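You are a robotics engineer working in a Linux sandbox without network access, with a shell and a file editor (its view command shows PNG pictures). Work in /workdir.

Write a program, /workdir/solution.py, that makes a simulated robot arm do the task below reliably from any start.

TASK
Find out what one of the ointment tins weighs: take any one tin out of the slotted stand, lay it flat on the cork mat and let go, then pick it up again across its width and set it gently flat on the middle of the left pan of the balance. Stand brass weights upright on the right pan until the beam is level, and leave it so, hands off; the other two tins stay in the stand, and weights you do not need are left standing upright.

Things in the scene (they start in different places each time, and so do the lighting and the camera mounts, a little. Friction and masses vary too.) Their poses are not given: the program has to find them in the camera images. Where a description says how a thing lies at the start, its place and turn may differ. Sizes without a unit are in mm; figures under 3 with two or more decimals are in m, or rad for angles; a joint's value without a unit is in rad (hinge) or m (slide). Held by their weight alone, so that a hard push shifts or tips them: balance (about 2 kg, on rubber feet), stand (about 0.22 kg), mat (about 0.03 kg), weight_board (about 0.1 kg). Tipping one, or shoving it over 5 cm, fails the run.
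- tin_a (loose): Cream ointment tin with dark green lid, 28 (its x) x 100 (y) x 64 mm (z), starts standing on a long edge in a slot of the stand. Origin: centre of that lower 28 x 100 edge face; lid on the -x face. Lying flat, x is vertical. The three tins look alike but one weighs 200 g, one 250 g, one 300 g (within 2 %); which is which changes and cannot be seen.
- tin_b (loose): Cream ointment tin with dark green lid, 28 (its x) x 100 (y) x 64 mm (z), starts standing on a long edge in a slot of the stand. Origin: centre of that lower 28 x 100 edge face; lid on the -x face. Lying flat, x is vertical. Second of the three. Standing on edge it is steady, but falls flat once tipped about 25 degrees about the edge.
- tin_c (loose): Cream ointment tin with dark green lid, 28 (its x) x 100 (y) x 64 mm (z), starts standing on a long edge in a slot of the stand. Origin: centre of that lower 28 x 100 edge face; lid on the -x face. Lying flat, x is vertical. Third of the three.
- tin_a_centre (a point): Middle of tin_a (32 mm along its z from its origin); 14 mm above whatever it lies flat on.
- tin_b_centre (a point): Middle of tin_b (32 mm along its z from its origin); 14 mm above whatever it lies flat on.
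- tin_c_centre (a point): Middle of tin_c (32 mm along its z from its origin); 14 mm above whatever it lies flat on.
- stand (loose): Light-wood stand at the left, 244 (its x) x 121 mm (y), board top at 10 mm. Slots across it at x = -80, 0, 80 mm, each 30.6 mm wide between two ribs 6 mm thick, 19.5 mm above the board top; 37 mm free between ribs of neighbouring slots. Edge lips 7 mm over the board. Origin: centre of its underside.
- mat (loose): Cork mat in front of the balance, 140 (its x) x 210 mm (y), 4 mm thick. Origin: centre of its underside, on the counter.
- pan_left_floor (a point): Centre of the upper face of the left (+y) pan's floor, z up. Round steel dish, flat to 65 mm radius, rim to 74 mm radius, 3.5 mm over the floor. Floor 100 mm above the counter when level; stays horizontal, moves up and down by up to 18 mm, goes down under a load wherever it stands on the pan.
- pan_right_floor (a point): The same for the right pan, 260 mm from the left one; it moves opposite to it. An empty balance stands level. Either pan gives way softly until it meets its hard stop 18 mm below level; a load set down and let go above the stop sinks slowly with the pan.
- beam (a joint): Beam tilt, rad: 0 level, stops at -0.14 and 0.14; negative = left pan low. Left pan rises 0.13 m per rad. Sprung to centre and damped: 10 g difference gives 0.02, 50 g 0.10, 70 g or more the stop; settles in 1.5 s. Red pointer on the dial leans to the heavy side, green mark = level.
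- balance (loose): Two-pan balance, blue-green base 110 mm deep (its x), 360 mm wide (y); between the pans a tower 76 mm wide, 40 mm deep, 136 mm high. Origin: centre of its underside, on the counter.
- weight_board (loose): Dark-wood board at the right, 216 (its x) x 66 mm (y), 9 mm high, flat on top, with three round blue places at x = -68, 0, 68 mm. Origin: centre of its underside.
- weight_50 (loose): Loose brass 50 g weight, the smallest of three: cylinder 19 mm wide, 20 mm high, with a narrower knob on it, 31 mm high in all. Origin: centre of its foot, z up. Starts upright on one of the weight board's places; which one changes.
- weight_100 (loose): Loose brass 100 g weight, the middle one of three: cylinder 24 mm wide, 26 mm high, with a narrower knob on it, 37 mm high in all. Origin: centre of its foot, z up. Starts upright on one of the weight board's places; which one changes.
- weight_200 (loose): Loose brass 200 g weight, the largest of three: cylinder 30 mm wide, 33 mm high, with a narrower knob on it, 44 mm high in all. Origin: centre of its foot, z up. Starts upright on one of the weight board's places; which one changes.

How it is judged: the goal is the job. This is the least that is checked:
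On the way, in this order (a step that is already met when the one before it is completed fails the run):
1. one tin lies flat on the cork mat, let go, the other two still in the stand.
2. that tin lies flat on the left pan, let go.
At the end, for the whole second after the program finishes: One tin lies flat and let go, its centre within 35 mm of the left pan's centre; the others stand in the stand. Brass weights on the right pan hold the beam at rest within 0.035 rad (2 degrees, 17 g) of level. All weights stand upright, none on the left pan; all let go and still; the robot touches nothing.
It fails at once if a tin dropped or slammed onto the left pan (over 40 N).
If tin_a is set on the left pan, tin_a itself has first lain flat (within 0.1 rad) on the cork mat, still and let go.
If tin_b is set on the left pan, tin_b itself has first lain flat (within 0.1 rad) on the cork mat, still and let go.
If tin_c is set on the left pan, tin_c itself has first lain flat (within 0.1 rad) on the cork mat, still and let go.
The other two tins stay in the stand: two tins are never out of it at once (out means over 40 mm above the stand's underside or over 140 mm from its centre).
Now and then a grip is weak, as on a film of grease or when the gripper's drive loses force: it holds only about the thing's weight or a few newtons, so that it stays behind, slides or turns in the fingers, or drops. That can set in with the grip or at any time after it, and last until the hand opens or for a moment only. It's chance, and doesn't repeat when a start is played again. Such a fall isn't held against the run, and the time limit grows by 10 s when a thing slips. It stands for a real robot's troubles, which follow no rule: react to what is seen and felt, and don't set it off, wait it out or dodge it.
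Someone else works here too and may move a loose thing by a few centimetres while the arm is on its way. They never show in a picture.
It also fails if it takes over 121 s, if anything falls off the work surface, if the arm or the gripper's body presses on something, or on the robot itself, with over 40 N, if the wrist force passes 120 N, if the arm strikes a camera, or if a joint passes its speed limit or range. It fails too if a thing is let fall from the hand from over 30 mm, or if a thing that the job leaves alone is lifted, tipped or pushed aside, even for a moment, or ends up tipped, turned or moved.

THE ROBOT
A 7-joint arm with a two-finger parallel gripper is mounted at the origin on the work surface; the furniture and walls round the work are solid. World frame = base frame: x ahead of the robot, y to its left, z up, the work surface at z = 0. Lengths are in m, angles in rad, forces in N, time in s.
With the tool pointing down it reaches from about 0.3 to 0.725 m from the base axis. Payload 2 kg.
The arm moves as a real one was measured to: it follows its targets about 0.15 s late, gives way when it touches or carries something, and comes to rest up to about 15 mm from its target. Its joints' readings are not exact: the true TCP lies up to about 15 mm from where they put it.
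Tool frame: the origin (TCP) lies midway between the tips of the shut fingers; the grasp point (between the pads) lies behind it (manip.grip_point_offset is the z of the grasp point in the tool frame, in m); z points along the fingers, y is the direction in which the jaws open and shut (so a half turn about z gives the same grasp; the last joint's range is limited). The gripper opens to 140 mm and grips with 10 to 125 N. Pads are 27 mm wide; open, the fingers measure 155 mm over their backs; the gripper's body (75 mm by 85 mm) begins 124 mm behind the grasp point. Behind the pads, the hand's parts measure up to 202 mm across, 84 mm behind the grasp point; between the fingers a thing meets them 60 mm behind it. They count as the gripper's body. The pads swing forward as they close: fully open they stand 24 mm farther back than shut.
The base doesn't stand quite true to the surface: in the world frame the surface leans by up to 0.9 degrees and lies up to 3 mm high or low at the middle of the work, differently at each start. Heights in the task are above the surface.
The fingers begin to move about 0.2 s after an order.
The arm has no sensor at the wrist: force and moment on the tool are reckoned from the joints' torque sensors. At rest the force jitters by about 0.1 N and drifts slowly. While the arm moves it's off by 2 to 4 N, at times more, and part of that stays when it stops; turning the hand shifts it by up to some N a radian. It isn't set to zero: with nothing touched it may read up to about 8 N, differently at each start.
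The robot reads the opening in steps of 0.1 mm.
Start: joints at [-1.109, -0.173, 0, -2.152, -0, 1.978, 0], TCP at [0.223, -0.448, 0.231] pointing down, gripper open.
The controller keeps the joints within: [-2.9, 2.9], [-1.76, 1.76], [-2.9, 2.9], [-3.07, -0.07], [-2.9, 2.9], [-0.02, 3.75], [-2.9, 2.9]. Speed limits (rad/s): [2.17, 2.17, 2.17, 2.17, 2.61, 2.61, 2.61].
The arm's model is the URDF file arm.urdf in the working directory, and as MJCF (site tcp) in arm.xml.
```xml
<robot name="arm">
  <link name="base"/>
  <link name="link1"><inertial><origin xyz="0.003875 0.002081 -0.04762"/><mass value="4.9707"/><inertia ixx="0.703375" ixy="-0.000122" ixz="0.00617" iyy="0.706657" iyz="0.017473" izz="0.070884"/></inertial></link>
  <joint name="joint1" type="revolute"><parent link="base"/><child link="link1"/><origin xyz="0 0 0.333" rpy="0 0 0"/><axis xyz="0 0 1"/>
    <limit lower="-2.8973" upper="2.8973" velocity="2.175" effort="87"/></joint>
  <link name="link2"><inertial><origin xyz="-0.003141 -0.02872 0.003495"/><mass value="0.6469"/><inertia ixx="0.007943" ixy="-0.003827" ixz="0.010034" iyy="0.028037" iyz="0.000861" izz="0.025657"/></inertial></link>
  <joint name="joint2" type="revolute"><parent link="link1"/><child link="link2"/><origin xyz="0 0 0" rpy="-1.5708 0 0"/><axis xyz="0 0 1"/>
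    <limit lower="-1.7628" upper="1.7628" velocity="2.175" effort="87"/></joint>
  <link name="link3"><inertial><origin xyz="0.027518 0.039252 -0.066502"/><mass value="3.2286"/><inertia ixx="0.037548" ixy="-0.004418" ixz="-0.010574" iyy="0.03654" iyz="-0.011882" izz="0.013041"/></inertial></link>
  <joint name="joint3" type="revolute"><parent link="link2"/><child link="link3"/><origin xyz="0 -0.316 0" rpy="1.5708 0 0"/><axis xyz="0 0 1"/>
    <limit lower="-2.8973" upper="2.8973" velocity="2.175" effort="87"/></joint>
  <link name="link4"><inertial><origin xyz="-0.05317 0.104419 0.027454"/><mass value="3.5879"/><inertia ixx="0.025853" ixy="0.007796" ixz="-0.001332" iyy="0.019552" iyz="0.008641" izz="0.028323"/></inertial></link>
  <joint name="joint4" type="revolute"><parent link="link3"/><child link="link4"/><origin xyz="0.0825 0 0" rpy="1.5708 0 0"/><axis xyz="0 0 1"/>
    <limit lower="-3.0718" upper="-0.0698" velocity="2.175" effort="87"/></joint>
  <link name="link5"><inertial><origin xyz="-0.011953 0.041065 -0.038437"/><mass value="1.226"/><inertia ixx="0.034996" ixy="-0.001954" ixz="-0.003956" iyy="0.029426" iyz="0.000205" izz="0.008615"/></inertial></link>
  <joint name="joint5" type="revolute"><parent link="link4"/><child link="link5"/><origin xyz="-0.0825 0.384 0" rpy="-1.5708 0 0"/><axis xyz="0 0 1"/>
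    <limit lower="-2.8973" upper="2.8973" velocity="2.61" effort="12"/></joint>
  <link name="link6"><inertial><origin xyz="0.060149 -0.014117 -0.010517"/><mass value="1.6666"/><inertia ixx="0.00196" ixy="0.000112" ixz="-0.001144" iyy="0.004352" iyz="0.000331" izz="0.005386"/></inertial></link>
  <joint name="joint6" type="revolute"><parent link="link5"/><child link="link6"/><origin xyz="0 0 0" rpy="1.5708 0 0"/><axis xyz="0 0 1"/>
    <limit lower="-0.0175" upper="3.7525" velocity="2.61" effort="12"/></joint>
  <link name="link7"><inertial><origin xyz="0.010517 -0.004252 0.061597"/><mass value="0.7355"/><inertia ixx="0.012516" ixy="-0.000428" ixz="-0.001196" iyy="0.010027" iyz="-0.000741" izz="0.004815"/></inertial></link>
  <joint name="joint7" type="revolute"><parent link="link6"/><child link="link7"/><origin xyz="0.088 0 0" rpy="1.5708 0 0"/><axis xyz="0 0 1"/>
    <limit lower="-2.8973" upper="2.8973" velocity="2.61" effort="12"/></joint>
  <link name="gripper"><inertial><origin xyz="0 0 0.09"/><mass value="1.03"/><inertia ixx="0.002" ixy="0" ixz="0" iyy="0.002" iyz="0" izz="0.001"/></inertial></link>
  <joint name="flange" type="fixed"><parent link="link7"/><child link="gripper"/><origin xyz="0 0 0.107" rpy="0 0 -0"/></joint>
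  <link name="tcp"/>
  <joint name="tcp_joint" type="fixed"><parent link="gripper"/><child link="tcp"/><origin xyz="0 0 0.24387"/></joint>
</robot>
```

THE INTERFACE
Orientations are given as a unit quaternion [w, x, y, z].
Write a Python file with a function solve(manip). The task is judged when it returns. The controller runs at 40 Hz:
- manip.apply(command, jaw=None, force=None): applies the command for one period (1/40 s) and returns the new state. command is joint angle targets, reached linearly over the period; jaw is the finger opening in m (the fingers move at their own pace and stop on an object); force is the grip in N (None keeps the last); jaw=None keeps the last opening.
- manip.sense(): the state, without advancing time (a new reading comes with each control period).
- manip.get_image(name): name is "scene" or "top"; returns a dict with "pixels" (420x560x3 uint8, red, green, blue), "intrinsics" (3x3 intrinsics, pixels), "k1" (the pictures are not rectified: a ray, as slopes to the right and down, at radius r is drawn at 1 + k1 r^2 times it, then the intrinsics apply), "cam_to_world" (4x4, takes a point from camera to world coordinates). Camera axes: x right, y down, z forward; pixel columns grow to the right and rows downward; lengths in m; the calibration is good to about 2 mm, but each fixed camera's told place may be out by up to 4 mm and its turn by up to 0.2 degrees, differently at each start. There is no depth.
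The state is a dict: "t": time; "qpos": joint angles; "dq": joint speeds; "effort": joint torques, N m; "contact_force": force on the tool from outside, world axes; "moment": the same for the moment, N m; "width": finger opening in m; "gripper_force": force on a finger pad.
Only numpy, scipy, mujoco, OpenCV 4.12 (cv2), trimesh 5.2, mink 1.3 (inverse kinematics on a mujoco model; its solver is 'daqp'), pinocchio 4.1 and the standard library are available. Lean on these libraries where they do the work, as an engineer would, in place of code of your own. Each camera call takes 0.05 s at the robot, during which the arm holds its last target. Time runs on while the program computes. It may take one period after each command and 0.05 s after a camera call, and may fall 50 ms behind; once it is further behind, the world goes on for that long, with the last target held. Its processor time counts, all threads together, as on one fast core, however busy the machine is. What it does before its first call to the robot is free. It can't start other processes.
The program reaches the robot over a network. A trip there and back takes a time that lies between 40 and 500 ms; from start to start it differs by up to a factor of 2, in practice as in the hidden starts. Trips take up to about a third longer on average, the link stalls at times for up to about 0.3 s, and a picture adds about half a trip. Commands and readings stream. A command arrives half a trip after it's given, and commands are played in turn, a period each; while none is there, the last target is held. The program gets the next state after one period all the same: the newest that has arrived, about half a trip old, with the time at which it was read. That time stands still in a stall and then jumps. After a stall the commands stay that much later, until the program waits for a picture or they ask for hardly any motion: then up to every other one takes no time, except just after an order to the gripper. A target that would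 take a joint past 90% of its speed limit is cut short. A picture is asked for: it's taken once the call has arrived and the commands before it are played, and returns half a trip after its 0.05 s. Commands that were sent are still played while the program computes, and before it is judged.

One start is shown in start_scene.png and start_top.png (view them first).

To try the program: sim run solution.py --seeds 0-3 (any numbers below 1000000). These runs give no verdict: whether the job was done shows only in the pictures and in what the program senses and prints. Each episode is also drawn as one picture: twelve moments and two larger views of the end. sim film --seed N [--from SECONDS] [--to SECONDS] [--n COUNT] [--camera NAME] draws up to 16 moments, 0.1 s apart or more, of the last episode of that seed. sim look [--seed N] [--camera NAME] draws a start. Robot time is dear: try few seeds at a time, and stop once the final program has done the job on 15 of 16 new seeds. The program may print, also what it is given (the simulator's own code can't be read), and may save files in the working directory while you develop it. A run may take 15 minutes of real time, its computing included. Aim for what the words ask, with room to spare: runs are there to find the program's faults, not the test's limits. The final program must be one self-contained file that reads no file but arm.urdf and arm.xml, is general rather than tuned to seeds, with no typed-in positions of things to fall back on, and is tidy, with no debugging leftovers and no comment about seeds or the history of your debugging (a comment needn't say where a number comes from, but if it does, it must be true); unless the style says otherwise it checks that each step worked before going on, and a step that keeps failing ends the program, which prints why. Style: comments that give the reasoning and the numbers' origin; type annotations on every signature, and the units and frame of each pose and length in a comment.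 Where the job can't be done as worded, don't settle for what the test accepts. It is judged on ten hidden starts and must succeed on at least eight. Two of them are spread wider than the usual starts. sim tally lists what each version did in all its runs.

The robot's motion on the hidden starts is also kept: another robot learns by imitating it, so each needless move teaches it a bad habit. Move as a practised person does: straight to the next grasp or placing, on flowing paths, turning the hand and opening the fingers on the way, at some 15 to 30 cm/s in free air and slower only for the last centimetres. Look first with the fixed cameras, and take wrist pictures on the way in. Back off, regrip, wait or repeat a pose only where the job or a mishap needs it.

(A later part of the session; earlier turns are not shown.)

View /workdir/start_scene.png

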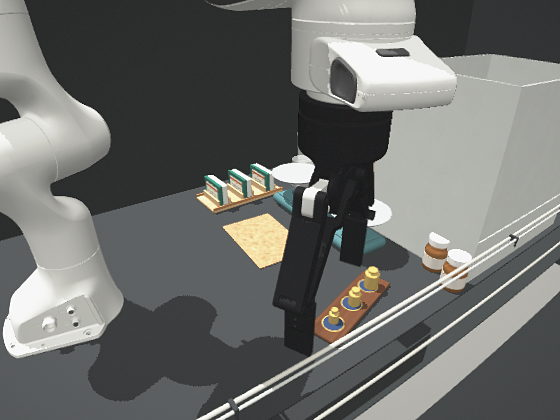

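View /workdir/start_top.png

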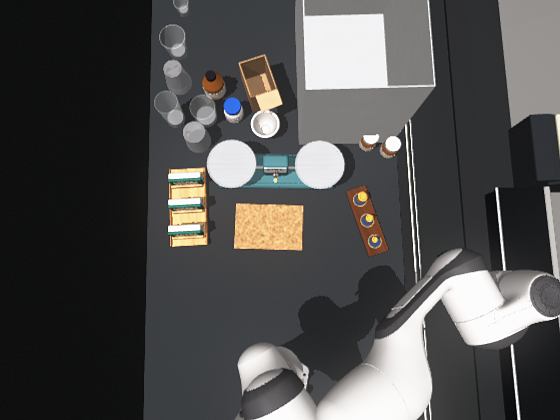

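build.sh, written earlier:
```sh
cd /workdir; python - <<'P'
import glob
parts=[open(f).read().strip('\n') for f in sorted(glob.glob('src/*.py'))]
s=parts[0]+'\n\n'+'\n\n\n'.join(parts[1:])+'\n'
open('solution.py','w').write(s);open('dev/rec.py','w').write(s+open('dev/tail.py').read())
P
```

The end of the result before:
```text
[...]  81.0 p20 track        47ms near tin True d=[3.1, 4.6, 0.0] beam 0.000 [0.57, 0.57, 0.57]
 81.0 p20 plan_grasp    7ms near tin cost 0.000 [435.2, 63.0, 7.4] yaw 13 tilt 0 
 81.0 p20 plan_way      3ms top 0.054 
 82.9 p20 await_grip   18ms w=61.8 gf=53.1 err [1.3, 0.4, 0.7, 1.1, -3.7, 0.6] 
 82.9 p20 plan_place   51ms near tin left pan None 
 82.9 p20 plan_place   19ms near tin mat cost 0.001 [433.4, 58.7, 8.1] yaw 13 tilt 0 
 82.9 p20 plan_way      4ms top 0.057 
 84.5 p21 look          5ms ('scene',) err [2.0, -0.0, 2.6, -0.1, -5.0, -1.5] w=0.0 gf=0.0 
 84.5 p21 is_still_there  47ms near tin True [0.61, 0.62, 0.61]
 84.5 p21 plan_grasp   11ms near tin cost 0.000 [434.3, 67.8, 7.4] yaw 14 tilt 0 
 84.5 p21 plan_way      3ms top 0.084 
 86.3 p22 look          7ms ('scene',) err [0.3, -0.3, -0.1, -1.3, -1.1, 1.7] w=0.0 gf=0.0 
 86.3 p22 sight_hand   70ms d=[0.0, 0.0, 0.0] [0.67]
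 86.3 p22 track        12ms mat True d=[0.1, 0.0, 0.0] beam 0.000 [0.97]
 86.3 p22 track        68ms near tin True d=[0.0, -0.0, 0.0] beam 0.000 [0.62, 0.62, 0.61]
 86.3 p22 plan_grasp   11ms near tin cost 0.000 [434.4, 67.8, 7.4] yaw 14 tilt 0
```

```bash
cd /workdir; cat >> dev/lib.py <<'E'
def load(f): return pickle.load(open(f if '/' in f else 'data/r_%s.pkl'%f,'rb'))
def restore(run,k,pre=False):
    """scene as after the last event that used picture k (or before the first)"""
    log,pics,ev=run;E=[e for e in ev if e['pic']-1==k and e['f'] in('sight_hand','track','track_held','survey','is_still_there','find_anywhere')]
    e=E[0] if pre else E[-1];arm=Arm(Fake(pics[k]['st']));sc=Scene(arm,View('top',pics[0]['im']));d=e['pre'] if pre else e
    arm.calibration=d['cal'].copy();sc.poses=dict(d['poses']);sc.beam=d['beam'];sc.covariance=e['pre']['cov'].copy();sc.place_robot()
    return sc,View(pics[k]['name'],pics[k]['im'])
def around(sc,v,p,h=40,s=6,**k):
    c=v.project(v.camera(sc.arm.calibration),np.array([p]))[0].astype(int);x0,y0=np.clip(c-h,0,[560-2*h,420-2*h]);return overlay(v,sc,(x0,y0,x0+2*h,y0+2*h),s,**k)
E
cat > dev/t2.py <<'E'
exec(open('/workdir/dev/lib.py').read())
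run=load('220071580');log,pics,ev=run
T=[]
for k in (2,3,4,21):
    sc,v=restore(run,k);T.append(around(sc,v,sc.arm.tool(pics[k]['st']['qpos'])[:3,3]-.03*Z,40,10))
save('a',np.vstack([np.hstack(T[:2]),np.hstack(T[2:])]))
t=np.array([l[3]['t'] for l in log]);Q=np.array([l[1] for l in log]);n=(t<34).sum();n2=t>79
plot('b',[('q',[(t[:n],Q[:n,j]) for j in range(7)]),('w',[(t[:n],[l[3]['width'] for l in log[:n]]),(t[:n],[l[2] for l in log[:n]])]),('f',[(t[:n],[l[3]['contact_force'][j] for l in log[:n]]) for j in range(3)])],H=300)
for l in [l for l in log if 82<l[3]['t']<84.6][::3]: s=l[3];print(round(s['t'],2),round(s['width'],4),round(s['gripper_force'],1),s['contact_force'].round(1),sc.arm.tool(s['qpos'])[2,3].round(4))
E
python dev/t2.py
```

View /workdir/pics/a.png

View /workdir/pics/b.png

```text
82.01 0.096 0.0 [-0.2  0.4 -1.1] 0.0178
82.05 0.096 0.0 [1.3 0.3 0.2] 0.0151
82.16 0.096 0.0 [ 0.1  0.7 -0.2] 0.0101
82.24 0.096 0.0 [-0.2  1.6 -1.2] 0.0082
82.31 0.096 0.0 [-0.3  1.5 -0.6] 0.0079
82.38 0.096 0.0 [-0.   1.  -1.1] 0.0079
82.47 0.096 0.0 [ 0.4  1.2 -2.1] 0.0078
82.55 0.0937 0.0 [ 0.8  0.8 -1.8] 0.0077
82.62 0.0778 0.0 [-0.   0.9 -1.5] 0.0076
82.62 0.0778 0.0 [-0.   0.9 -1.5] 0.0076
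82.62 0.0778 0.0 [-0.   0.9 -1.5] 0.0076
82.84 0.0618 53.0 [1.7 2.4 2.6] 0.0081
82.92 0.0618 53.0 [1.5 2.3 2.9] 0.0081
82.99 0.0618 53.0 [1.8 2.3 2.4] 0.0081
83.07 0.0618 53.0 [2.  2.3 2.4] 0.0081
83.12 0.0618 53.0 [2.  2.3 2.5] 0.0081
83.22 0.0618 53.0 [2.  2.4 2.4] 0.0081
83.28 0.0618 53.0 [2.  2.4 2.1] 0.0081
83.34 0.0618 52.9 [ 1.8  2.3 -0.1] 0.0081
83.43 0.0618 52.6 [ 1.7  1.3 -4.9] 0.0088
83.49 0.063 25.3 [ 1.3  2.  -5.6] 0.0107
83.58 0.0633 12.7 [ 0.3  1.2 -3.4] 0.0178
83.61 0.0633 11.9 [ 2.   1.3 -3. ] 0.0206
83.75 0.0329 0.0 [ 2.   1.9 -1.3] 0.0421
83.82 0.0059 0.0 [ 0.1  1.1 -0.1] 0.0515
83.88 0.0 0.0 [ 0.8  0.7 -0. ] 0.0577
83.97 0.0 0.0 [2.4 1.9 3.2] 0.0598
84.04 0.0 0.0 [1.6 1.  0.6] 0.0552
84.55 0.0 0.0 [ 0.7  1.4 -0.6] 0.0457
```

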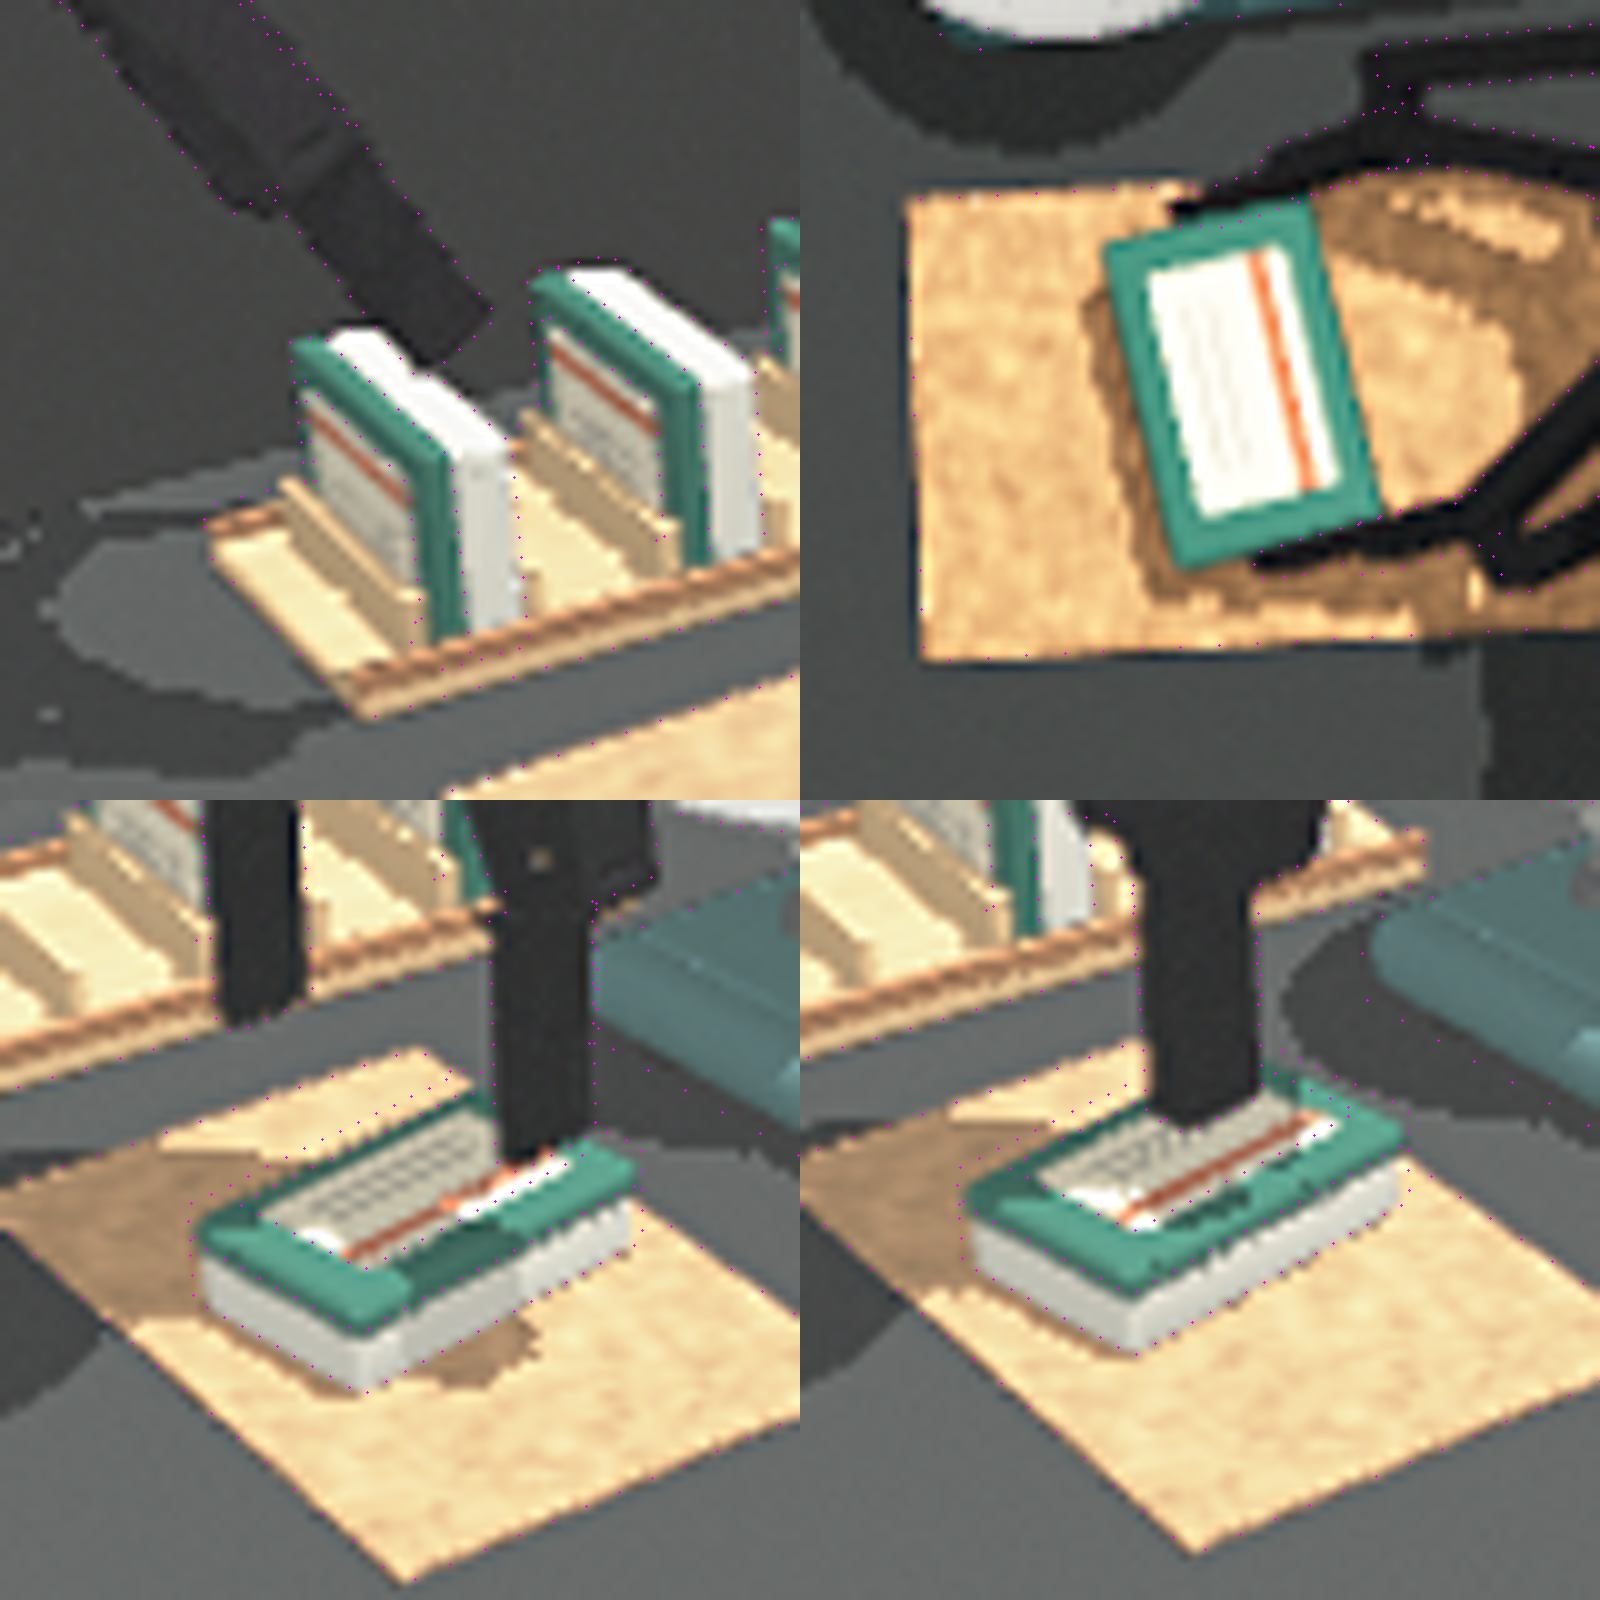

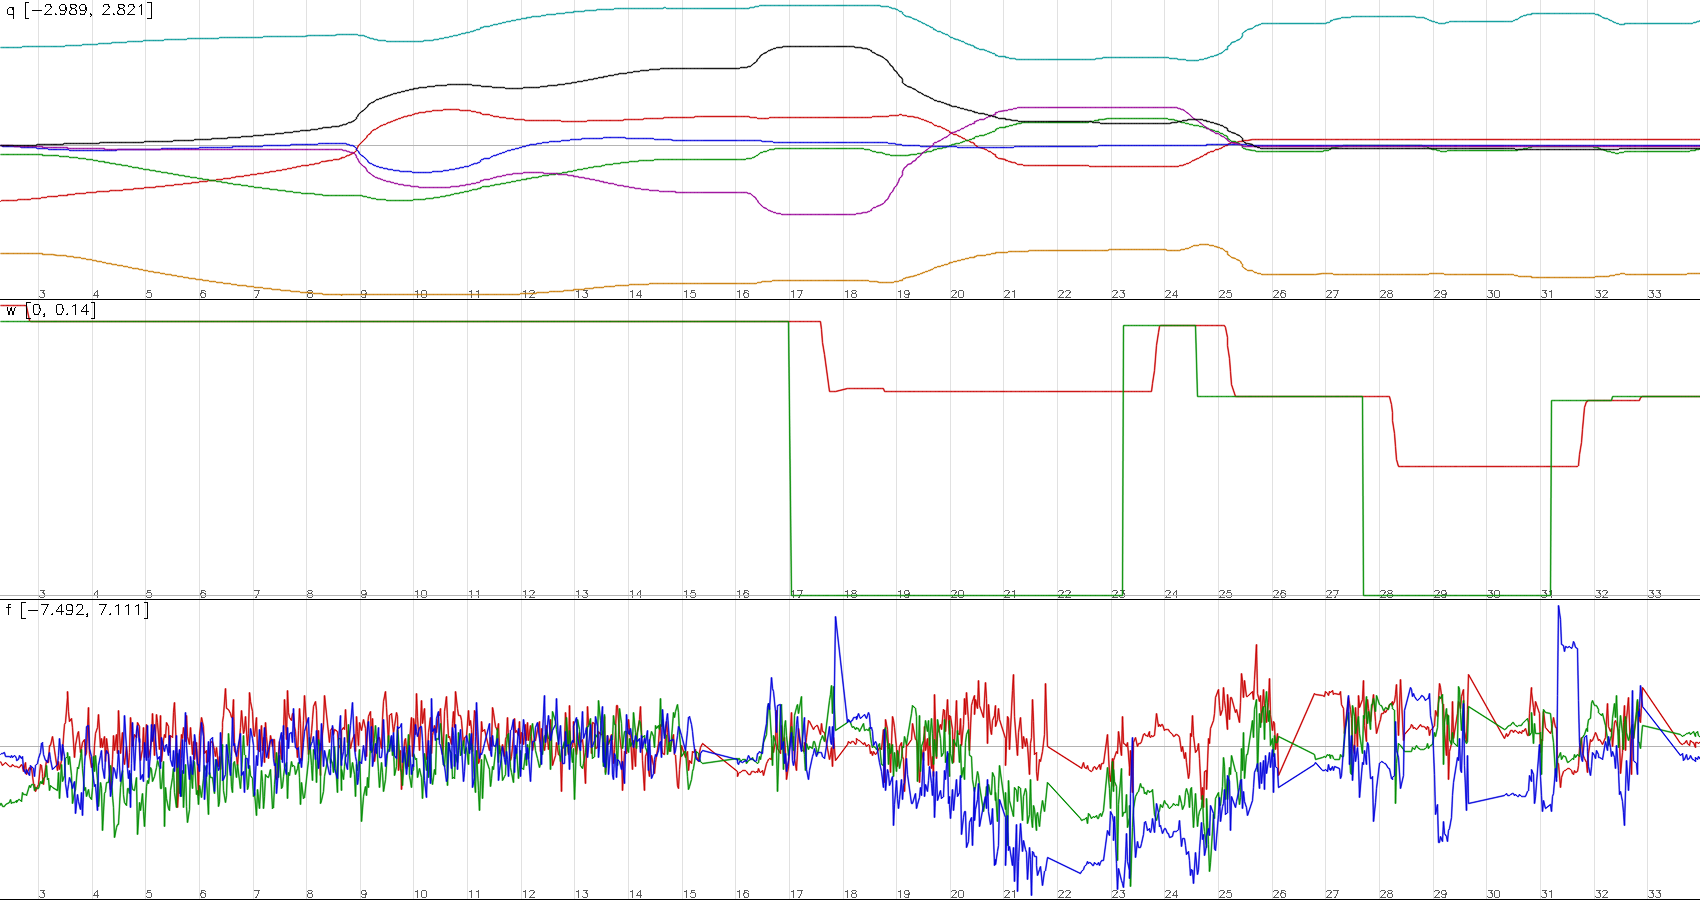

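```bash
cd /workdir; cat > dev/dims.py <<'E'
exec(open('/workdir/dev/lib.py').read())
def fitdims(build,D0,names,items,sd0=3,free=True):
    # items: (view, cal, frame, others, extra)
    n=len(D0);x=np.r_[D0,np.zeros(3*len(items))];x0=x.copy();sd=np.r_[np.ones(n)*sd0,np.tile([.003,.003,.03] if free else [.0005,.0005,.002],len(items))]
    for reach in (3,3,2,2,1.5,1.2,1,.8,.8):
        A=[];G=[];W=[]
        for k,(v,c,fr,o,ex) in enumerate(items):
            mod=lambda x:build(x[:n],ex).at(slid(fr,x[n+3*k:n+3*k+3]));cam=v.camera(c);rim=outline(v,cam,mod(x),o)
            if not len(rim.pixels): continue
            g,w=edges(v,rim,reach);J=np.zeros((len(g),len(x)))
            for i in [*range(n),*range(n+3*k,n+3*k+3)]:
                J[:,i]=((v.project(cam,rim.points(mod(x+np.eye(len(x))[i]*1e-5)))-rim.pixels)*rim.normals).sum(1)/1e-5
            A.append(J);G.append(g);W.append(w)
        A,G,W=map(np.concatenate,(A,G,W));st=0*x
        for _ in range(3):
            t=W/(1+((G-A@st)/reach)**2)**2;st=np.linalg.solve(A.T*t@A*4+np.diag(sd**-2.),(A.T*t)@G*4+(x0-x)/sd**2)
        x+=st
    print({k:round(float(v),1) for k,v in zip(names.split(),x)},'score',np.mean(W*np.exp(-.5*(G/.7)**2)).round(2));print((x[n:].reshape(-1,3)*1000).round(1).tolist())
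if __name__=='__main__':
  run=load('220071580');log,pics,ev=run
  it=[]
  for k,ns in((0,TINS),(2,TINS),(4,TINS[:1]),(6,TINS[:1]),(21,TINS[:1])):
    sc,v=restore(run,max(k,1));v=View(pics[k]['name'],pics[k]['im'])
    it+=[(v,sc.arm.calibration,sc.poses[n],sc.screens(n),None) for n in ns]
  sc,v=restore(run,3);g=[e for e in ev if e['f']=='track_held'][0]['r'];it.append((v,sc.arm.calibration,sc.arm.tool(pics[3]['st']['qpos'])@g,sc.screens(),None))
  def tin(D,_):
    lo,mid,hi,lw,lh,bw,bh,aw,ah=D
    return join(box(((lo+mid)/2,0,0),(mid-lo,lw,lh),GREEN),box(((hi+mid)/2,0,0),(hi-mid,bw,bh),CREAM),box((-14,0,0),(.4,aw,ah),LABEL))
  fitdims(tin,np.array([-14,-4,14,100,64,100,64,74,42.]),'lo mid hi lw lh bw bh aw ah',it)
  it=[];ib=[];ist=[]
  for k in (0,1,2,3,4,21):
    sc,v=restore(run,max(k,1));v=View(pics[k]['name'],pics[k]['im'])
    it+=[(v,sc.arm.calibration,sc.poses[n],sc.screens(n),n) for n in WEIGHTS];ib.append((v,sc.arm.calibration,sc.poses['balance'],sc.screens('balance',*PANS),None))
  def wt(D,n):
    _,d,h=WEIGHTS[n];k=D[list(WEIGHTS).index(n)];return join(disc(d+D[3],D[4],h+D[5],BRASS),disc(k,h,h+D[6],BRASS))
  fitdims(wt,np.array([12,15,18,0,0,0,11.]),'k50 k100 k200 dd lo dh kn',it)
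  def bal(D,_):
    bx,by,lo,hi,pd,pl,ph=D;return join(box((0,0,(lo+hi)/2),(bx,by,hi-lo),TEAL),box((0,0,81),(40,76,110)),box((0,0,65),(16,276,70)),*(disc(pd,pl,ph,BRIGHT).at(pan_offset(p,0)) for p in PANS))
  fitdims(bal,np.array([106,354,3,27,148,1.5,3.5]),'bx by lo hi pd pl ph',ib)
E
python dev/dims.py
```

```text
{'lo': -12.0, 'mid': -6.0, 'hi': 12.3, 'lw': 98.4, 'lh': 62.3, 'bw': 95.6, 'bh': 59.4, 'aw': 72.2, 'ah': 38.2} score 0.84
[[2.7, 2.4, 11.5], [2.7, 1.7, 17.3], [2.7, 2.2, 10.5], [2.6, 4.0, 23.4], [1.8, 1.0, 28.7], [2.5, 1.5, 27.2], [-2.6, -4.5, -0.8], [-2.5, -4.7, 4.9], [-2.3, -4.5, 2.1], [0.6, 0.6, -3.1]]
{'k50': 12.0, 'k100': 15.9, 'k200': 21.9, 'dd': -1.4, 'lo': -0.2, 'dh': 4.8, 'kn': 7.8} score 0.75
[[-0.8, 1.0, 0.1], [-0.4, 0.9, -0.0], [-0.3, 1.3, -1.1], [1.5, 0.2, -0.0], [0.0, 0.2, 0.0], [-0.3, -0.5, -1.8], [1.3, 0.1, -0.0], [-0.0, 0.2, -0.0], [-0.5, -0.5, -2.0], [0.0, 0.0, 0.0], [0.0, 0.0, 0.0], [0.0, 0.0, 0.0], [0.4, 0.8, 0.3], [-0.7, 0.6, 0.3], [-1.2, -0.0, -1.8], [0.7, 0.7, 0.4], [-0.5, 0.5, 0.3], [-1.0, -0.1, -1.9]]
{'bx': 104.7, 'by': 355.4, 'lo': 10.5, 'hi': 29.8, 'pd': 145.5, 'pl': 3.8, 'ph': 4.4} score 0.79
[[-3.2, 0.8, -2.4], [-2.2, -0.8, -3.6], [-2.3, -1.0, -4.5], [-3.3, 0.5, -3.1], [-2.8, -0.9, -8.1], [-2.6, -0.8, -6.9]]
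```

```bash
cd /workdir; cat > dev/ed.py <<'E'
def ed(f,*pairs):
    p='/workdir/src/'+f;s=open(p).read()
    for a,b in zip(pairs[::2],pairs[1::2]):
        if isinstance(a,tuple):
            i=s.index(a[0]);j=s.index(a[1],i);s=s[:i]+b+s[j:]
        else:
            assert a in s,a
            s=s.replace(a,b)
    open(p,'w').write(s)
E
PYTHONPATH=dev python - <<'E'
from ed import ed
ed('10_geometry.py','''    return cv2.Rodrigues(np.asarray(rotvec, float))[0]''','''    quaternion, matrix = np.array([1.0, 0, 0, 0]), np.empty(9)
    mujoco.mju_quatIntegrate(quaternion, np.asarray(rotvec, float), 1.0)
    mujoco.mju_quat2Mat(matrix, quaternion)
    return matrix.reshape(3, 3)''')
ed('20_shapes.py',("# Each shape is in","    \"mat\":"),'''# How each thing looks, in its own frame as the task defines it, except that a tin's origin
# is its centre. Tins, knobs, pans and the balance's base were fitted to pictures: their
# rounded edges show a little inside the true sizes.
TIN = join(box((-9, 0, 0), (6, 98.4, 62.3), GREEN), box((3.2, 0, 0), (18.4, 95.6, 59.4), CREAM),
           box((-14, 0, 0), (0.4, 72, 38), LABEL))
SHAPES = {
    **dict.fromkeys(TINS, TIN),
    **dict.fromkeys(PANS, disc(146, 2.5, 3.5, BRIGHT)),
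    **{name: join(disc(diameter - 1, 0, height + 1, BRASS),
                  disc(0.68 * diameter, height, height + 11, BRASS))
       for name, (_, diameter, height) in WEIGHTS.items()},
''',"box((0, 0, 15), (110, 360, 24), TEAL)","box((0, 0, 20), (105, 355, 20), TEAL)",
"# Where things can rest","# The room that each thing takes up.\nBODIES = {**SHAPES, **dict.fromkeys(TINS, box((0, 0, 0), 2 * TIN_HALF / MM))}\n# Where things can rest",
("# The room behind","\n# Each finger"),'''# Fixed furniture that the wrist must keep out of: the tall bin behind the right pan, as
# triangulated from the two cameras (table frame).
BIN = box((840, -230, 210), (300, 320, 420))
''')
ed('50_scene.py',"lowest(SHAPES[name]","lowest(BODIES[name]",
"def resting_poses",'''def highest(shape: Shape) -> float:
    """Greatest z (m) of a shape."""
    return max(shape.corners(index)[:, 2].max() for index in range(len(shape.frames)))


def resting_poses''')
ed('60_planner.py',"        wall = BACKGROUND.at(self.scene.poses[\"balance\"])\n","","but the wall comes","but the bin comes","wall.distance","BIN.distance","held = SHAPES[name].at(grip)","held = BODIES[name].at(grip)",
("    return np.vstack([corner(start","class Planner"),'''    way = np.vstack([corner(start, first, first + run), np.linspace(first + run, second - run, 30),
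                     corner(second - run, second, goal)])
    # A long straight way would pass so near the base that the elbow folds: bow it outwards.
    chord = goal[:2] - start[:2]
    done = np.clip((way[:, :2] - start[:2]) @ chord / (chord @ chord + 1e-9), 0, 1)
    middle = (start[:2] + goal[:2]) / 2
    radii = [np.linalg.norm(point[:2]) for point in (start, goal, middle)]
    bow = max(0.0, min(EASY_RADIUS, (radii[0] + radii[1]) / 2) - radii[2])
    way[:, :2] += (4 * done * (1 - done))[:, None] * bow * middle / radii[2]
    return way


''',"YAW_COST =","EASY_RADIUS = 0.47  # m from the base axis, where the elbow has room even with a leaning hand\nYAW_COST =")
ed('70_job.py',"height = -lowest(SHAPES[name].at(pose(rotation=-np.eye(3)) @ scene.poses[name]))","height = highest(BODIES[name].at(scene.poses[name]))",
"lowest(SHAPES[name]","lowest(BODIES[name]","self.held = SHAPES","self.held = BODIES",
"if abs(width - option.width) > WIDTH_TOLERANCE:","width += PAD_GIVE * arm.state[\"gripper_force\"]\n        if abs(width - option.width) > WIDTH_TOLERANCE:",
"HOVER =","PAD_GIVE = 0.04 * MM  # m a newton by which the opening reads less than the thing gripped\nHOVER =",
"width = scene.poses.pop(name), arm.state[\"width\"]","width = scene.poses.pop(name), arm.state[\"width\"]",
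"for _ in range(20):","for _ in range(12):")
ed('40_arm.py',"gone[int(clock)] >= open_after:","gone[int(clock)] >= min(open_after, 0.8 * gone.max()):")
E
sh dev/build.sh; sim run dev/rec.py --seeds 1; python dev/ev.py $(ls -t data/r_* | head -1)
```

```text
seed 1: ran (34.73 s, 1.33 s of it while the program computed)
  peaks (forces smoothed over 0.04 s; joint_speed as a share of its limit): {'wrist_N': 11.18, 'joint_speed': 0.65}
  printed:
    The tin weighs 200 g.
    data/r_220248687.pkl
seed 1 drawn, picture: /workdir/pics/film_5_1.png
1 run
  0.0 p1 sight_hand  103ms d=[7.5, 6.0, -4.3] [0.74]
  0.0 p1 survey      715ms  [0.85, 0.84, 0.84, 0.95, 0.95, 0.55, 0.59, 0.39, 0.58, 0.76, 0.58, 0.53]
  0.0 p1 plan_grasp    4ms near tin cost 0.032 [404.8, 272.2, 27.8] yaw -1 tilt 30 
  0.0 p1 plan_grasp   12ms middle tin cost 0.102 [488.8, 274.7, 29.5] yaw -1 tilt 45 
  0.0 p1 plan_grasp    7ms far tin cost 0.032 [564.3, 271.2, 27.8] yaw -1 tilt 30 
  0.0 p1 plan_grasp    4ms near tin cost 0.032 [404.8, 272.2, 27.8] yaw -1 tilt 30 
  0.0 p1 plan_way      7ms top 0.225 
  5.7 p2 look          6ms ('scene',) err [-0.0, 1.1, 0.2, 2.5, -1.6, 2.0] w=132.0 gf=0.0 
  5.7 p2 sight_hand   49ms d=[-0.2, 0.5, 0.9] [0.62]
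  5.7 p2 track        36ms stand True d=[0.5, 1.0, 0.0] beam 0.000 [0.83]
  5.7 p2 track         8ms near tin True d=[-0.7, -1.0, 0.0] beam 0.000 [0.8]
  5.7 p2 plan_grasp    8ms near tin cost 0.000 [404.4, 271.1, 27.8] yaw -1 tilt 30 
  5.7 p2 plan_way      4ms top 0.097 
  7.6 p2 await_grip    9ms w=98.4 gf=55.7 err [1.3, 2.0, 1.0, 2.5, -3.3, 2.2] 
  7.6 p2 plan_place  207ms near tin mat cost 0.081 [428.6, 74.6, 13.1] yaw -76 tilt -60 
  7.6 p2 plan_way     24ms top 0.082 
 12.2 p3 look          6ms ('top',) err [0.4, -1.5, -0.3, -3.3, -1.2, 2.7] w=98.4 gf=55.4 
 12.2 p3 sight_hand   49ms d=[0.1, 0.1, -1.7] [0.66]
 12.2 p3 track_held   12ms near tin [-0.9, 0.0, -0.2, 0.0, 40.9, 0.0] [0.86]
 12.2 p3 track         7ms mat True d=[-0.3, 0.1, 0.0] beam 0.000 [0.96]
 12.2 p3 plan_place   19ms near tin mat cost 0.003 [426.8, 71.5, 12.7] yaw -76 tilt -62 
 12.2 p3 plan_way      4ms top 0.046 
 13.7 p3 open_fingers   8ms err [1.0, -2.2, 3.6, -3.6, -1.8, 2.4] 
 13.7 p3 plan_grasp    7ms near tin cost 0.047 [430.0, 58.8, 7.4] yaw 14 tilt 0 
 13.7 p3 plan_way     23ms top 0.068 
 16.5 p4 look          6ms ('scene',) err [0.8, -1.0, -0.1, -1.9, -1.3, 2.2] w=96.0 gf=0.0 
 16.5 p4 sight_hand   56ms d=[0.1, 0.1, 0.0] [0.68]
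 16.5 p4 track         8ms mat True d=[0.5, -0.4, 0.0] beam 0.000 [0.95]
 16.5 p4 track        11ms near tin True d=[2.6, -2.9, 0.0] beam 0.000 [0.9]
 16.5 p4 plan_grasp   12ms near tin cost 0.000 [433.2, 55.5, 7.4] yaw 15 tilt 0 
 16.5 p4 plan_way      4ms top 0.054 
 18.2 p4 await_grip   10ms w=61.8 gf=54.8 err [1.0, -0.4, 0.6, -0.3, -3.2, -1.3] 
 18.2 p4 plan_place   26ms near tin left pan cost 0.086 [600.3, 110.6, 104.0] yaw 15 tilt 0 
 18.2 p4 plan_way     39ms top 0.149 
 20.5 p5 look          8ms ('scene',) err [-0.4, 1.0, 0.3, 2.6, 1.8, 0.9] w=61.8 gf=52.8 
 20.5 p5 sight_hand   46ms d=[-0.0, 0.3, -0.1] [0.66]
 20.5 p5 track_held    7ms near tin [0.1, 0.0, -0.5, 0.0, 9.8, 0.0] [0.76]
 20.5 p5 track        27ms left pan True d=[1.1, -0.3, 0.2] beam 0.002 [0.34, 0.77, 0.49]
 20.5 p5 plan_place   15ms near tin left pan cost 0.053 [601.3, 110.3, 103.7] yaw 15 tilt -0 
 20.5 p5 plan_way      0ms top 0.139 
 22.1 p5 open_fingers   6ms err [0.9, 1.0, 0.9, 3.2, -2.0, 1.7] 
 22.1 p5 plan_grasp   16ms 200 g weight cost 0.000 [508.2, -273.7, 15.6] yaw 15 tilt 0 
 22.1 p5 plan_way     11ms top 0.175 
 25.2 p6 look          4ms ('scene',) err [-0.3, -0.7, -0.3, -0.4, 1.0, -0.1] w=62.0 gf=0.0 
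 25.2 p6 sight_hand   35ms d=[0.0, 0.3, 0.1] [0.71]
 25.2 p6 track        24ms board True d=[1.3, 0.9, 0.0] beam 0.002 [0.61, 0.61, 0.61]
 25.2 p6 track        16ms 200 g weight True d=[-2.6, -0.9, 0.0] beam 0.002 [0.68, 0.68, 0.31]
 25.2 p6 plan_grasp    7ms 200 g weight cost 0.000 [507.0, -273.6, 15.6] yaw 15 tilt 0 
 25.2 p6 plan_way      3ms top 0.075 
 27.1 p6 await_grip    9ms w=28.3 gf=29.8 err [0.1, -0.7, -0.5, -0.7, -0.5, -1.3] 
 27.1 p6 plan_place  323ms 200 g weight right pan cost 0.172 [600.7, -151.2, 105.9] yaw -15 tilt 0 
 27.1 p6 plan_way     24ms top 0.146 
 29.5 p7 look          5ms ('scene',) err [0.1, 0.4, 0.0, 2.1, 1.3, -1.9] w=28.3 gf=29.4 
 29.5 p7 sight_hand   53ms d=[0.0, 0.1, 0.0] [0.71]
 29.5 p7 track_held    8ms 200 g weight [0.1, 0.0, 0.2, 0.0, -9.1, -0.0] [0.77]
 29.5 p7 track        35ms right pan True d=[-0.6, 0.8, 17.8] beam -0.136 [0.68, 0.36, 0.29]
 29.5 p7 plan_place   36ms 200 g weight right pan cost 0.025 [600.0, -150.3, 124.0] yaw -15 tilt 1 
 29.5 p7 plan_way      0ms top 0.147 
 31.1 p7 open_fingers   5ms err [0.8, 0.1, 1.5, 1.3, -2.4, -1.0] 
 33.1 p8 look          4ms ('scene',) err [1.5, 0.5, -1.1, 3.2, -0.0, -0.2] w=60.3 gf=0.0 
 33.1 p8 track        32ms balance True d=[0.1, 0.4, 0.0] beam 0.007 [0.29, 0.71, 0.31]
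 33.1 p8 track        20ms board True d=[0.1, -0.0, 0.0] beam 0.007 [0.59, 0.59, 0.59]
 33.1 p8 track        39ms near tin True d=[2.2, 3.4, 0.0] beam 0.007 [0.82, 0.83, 0.83]
 33.1 p8 track         4ms 50 g weight True d=[-2.4, -1.2, 0.0] beam 0.007 [0.71]
 33.1 p8 track        15ms 100 g weight True d=[-1.9, -1.1, 0.0] beam 0.007 [0.67, 0.68, 0.62]
 33.1 p8 track         4ms 200 g weight True d=[-0.4, -0.3, 0.0] beam 0.007 [0.8]
```

View /workdir/pics/film_5_1.png

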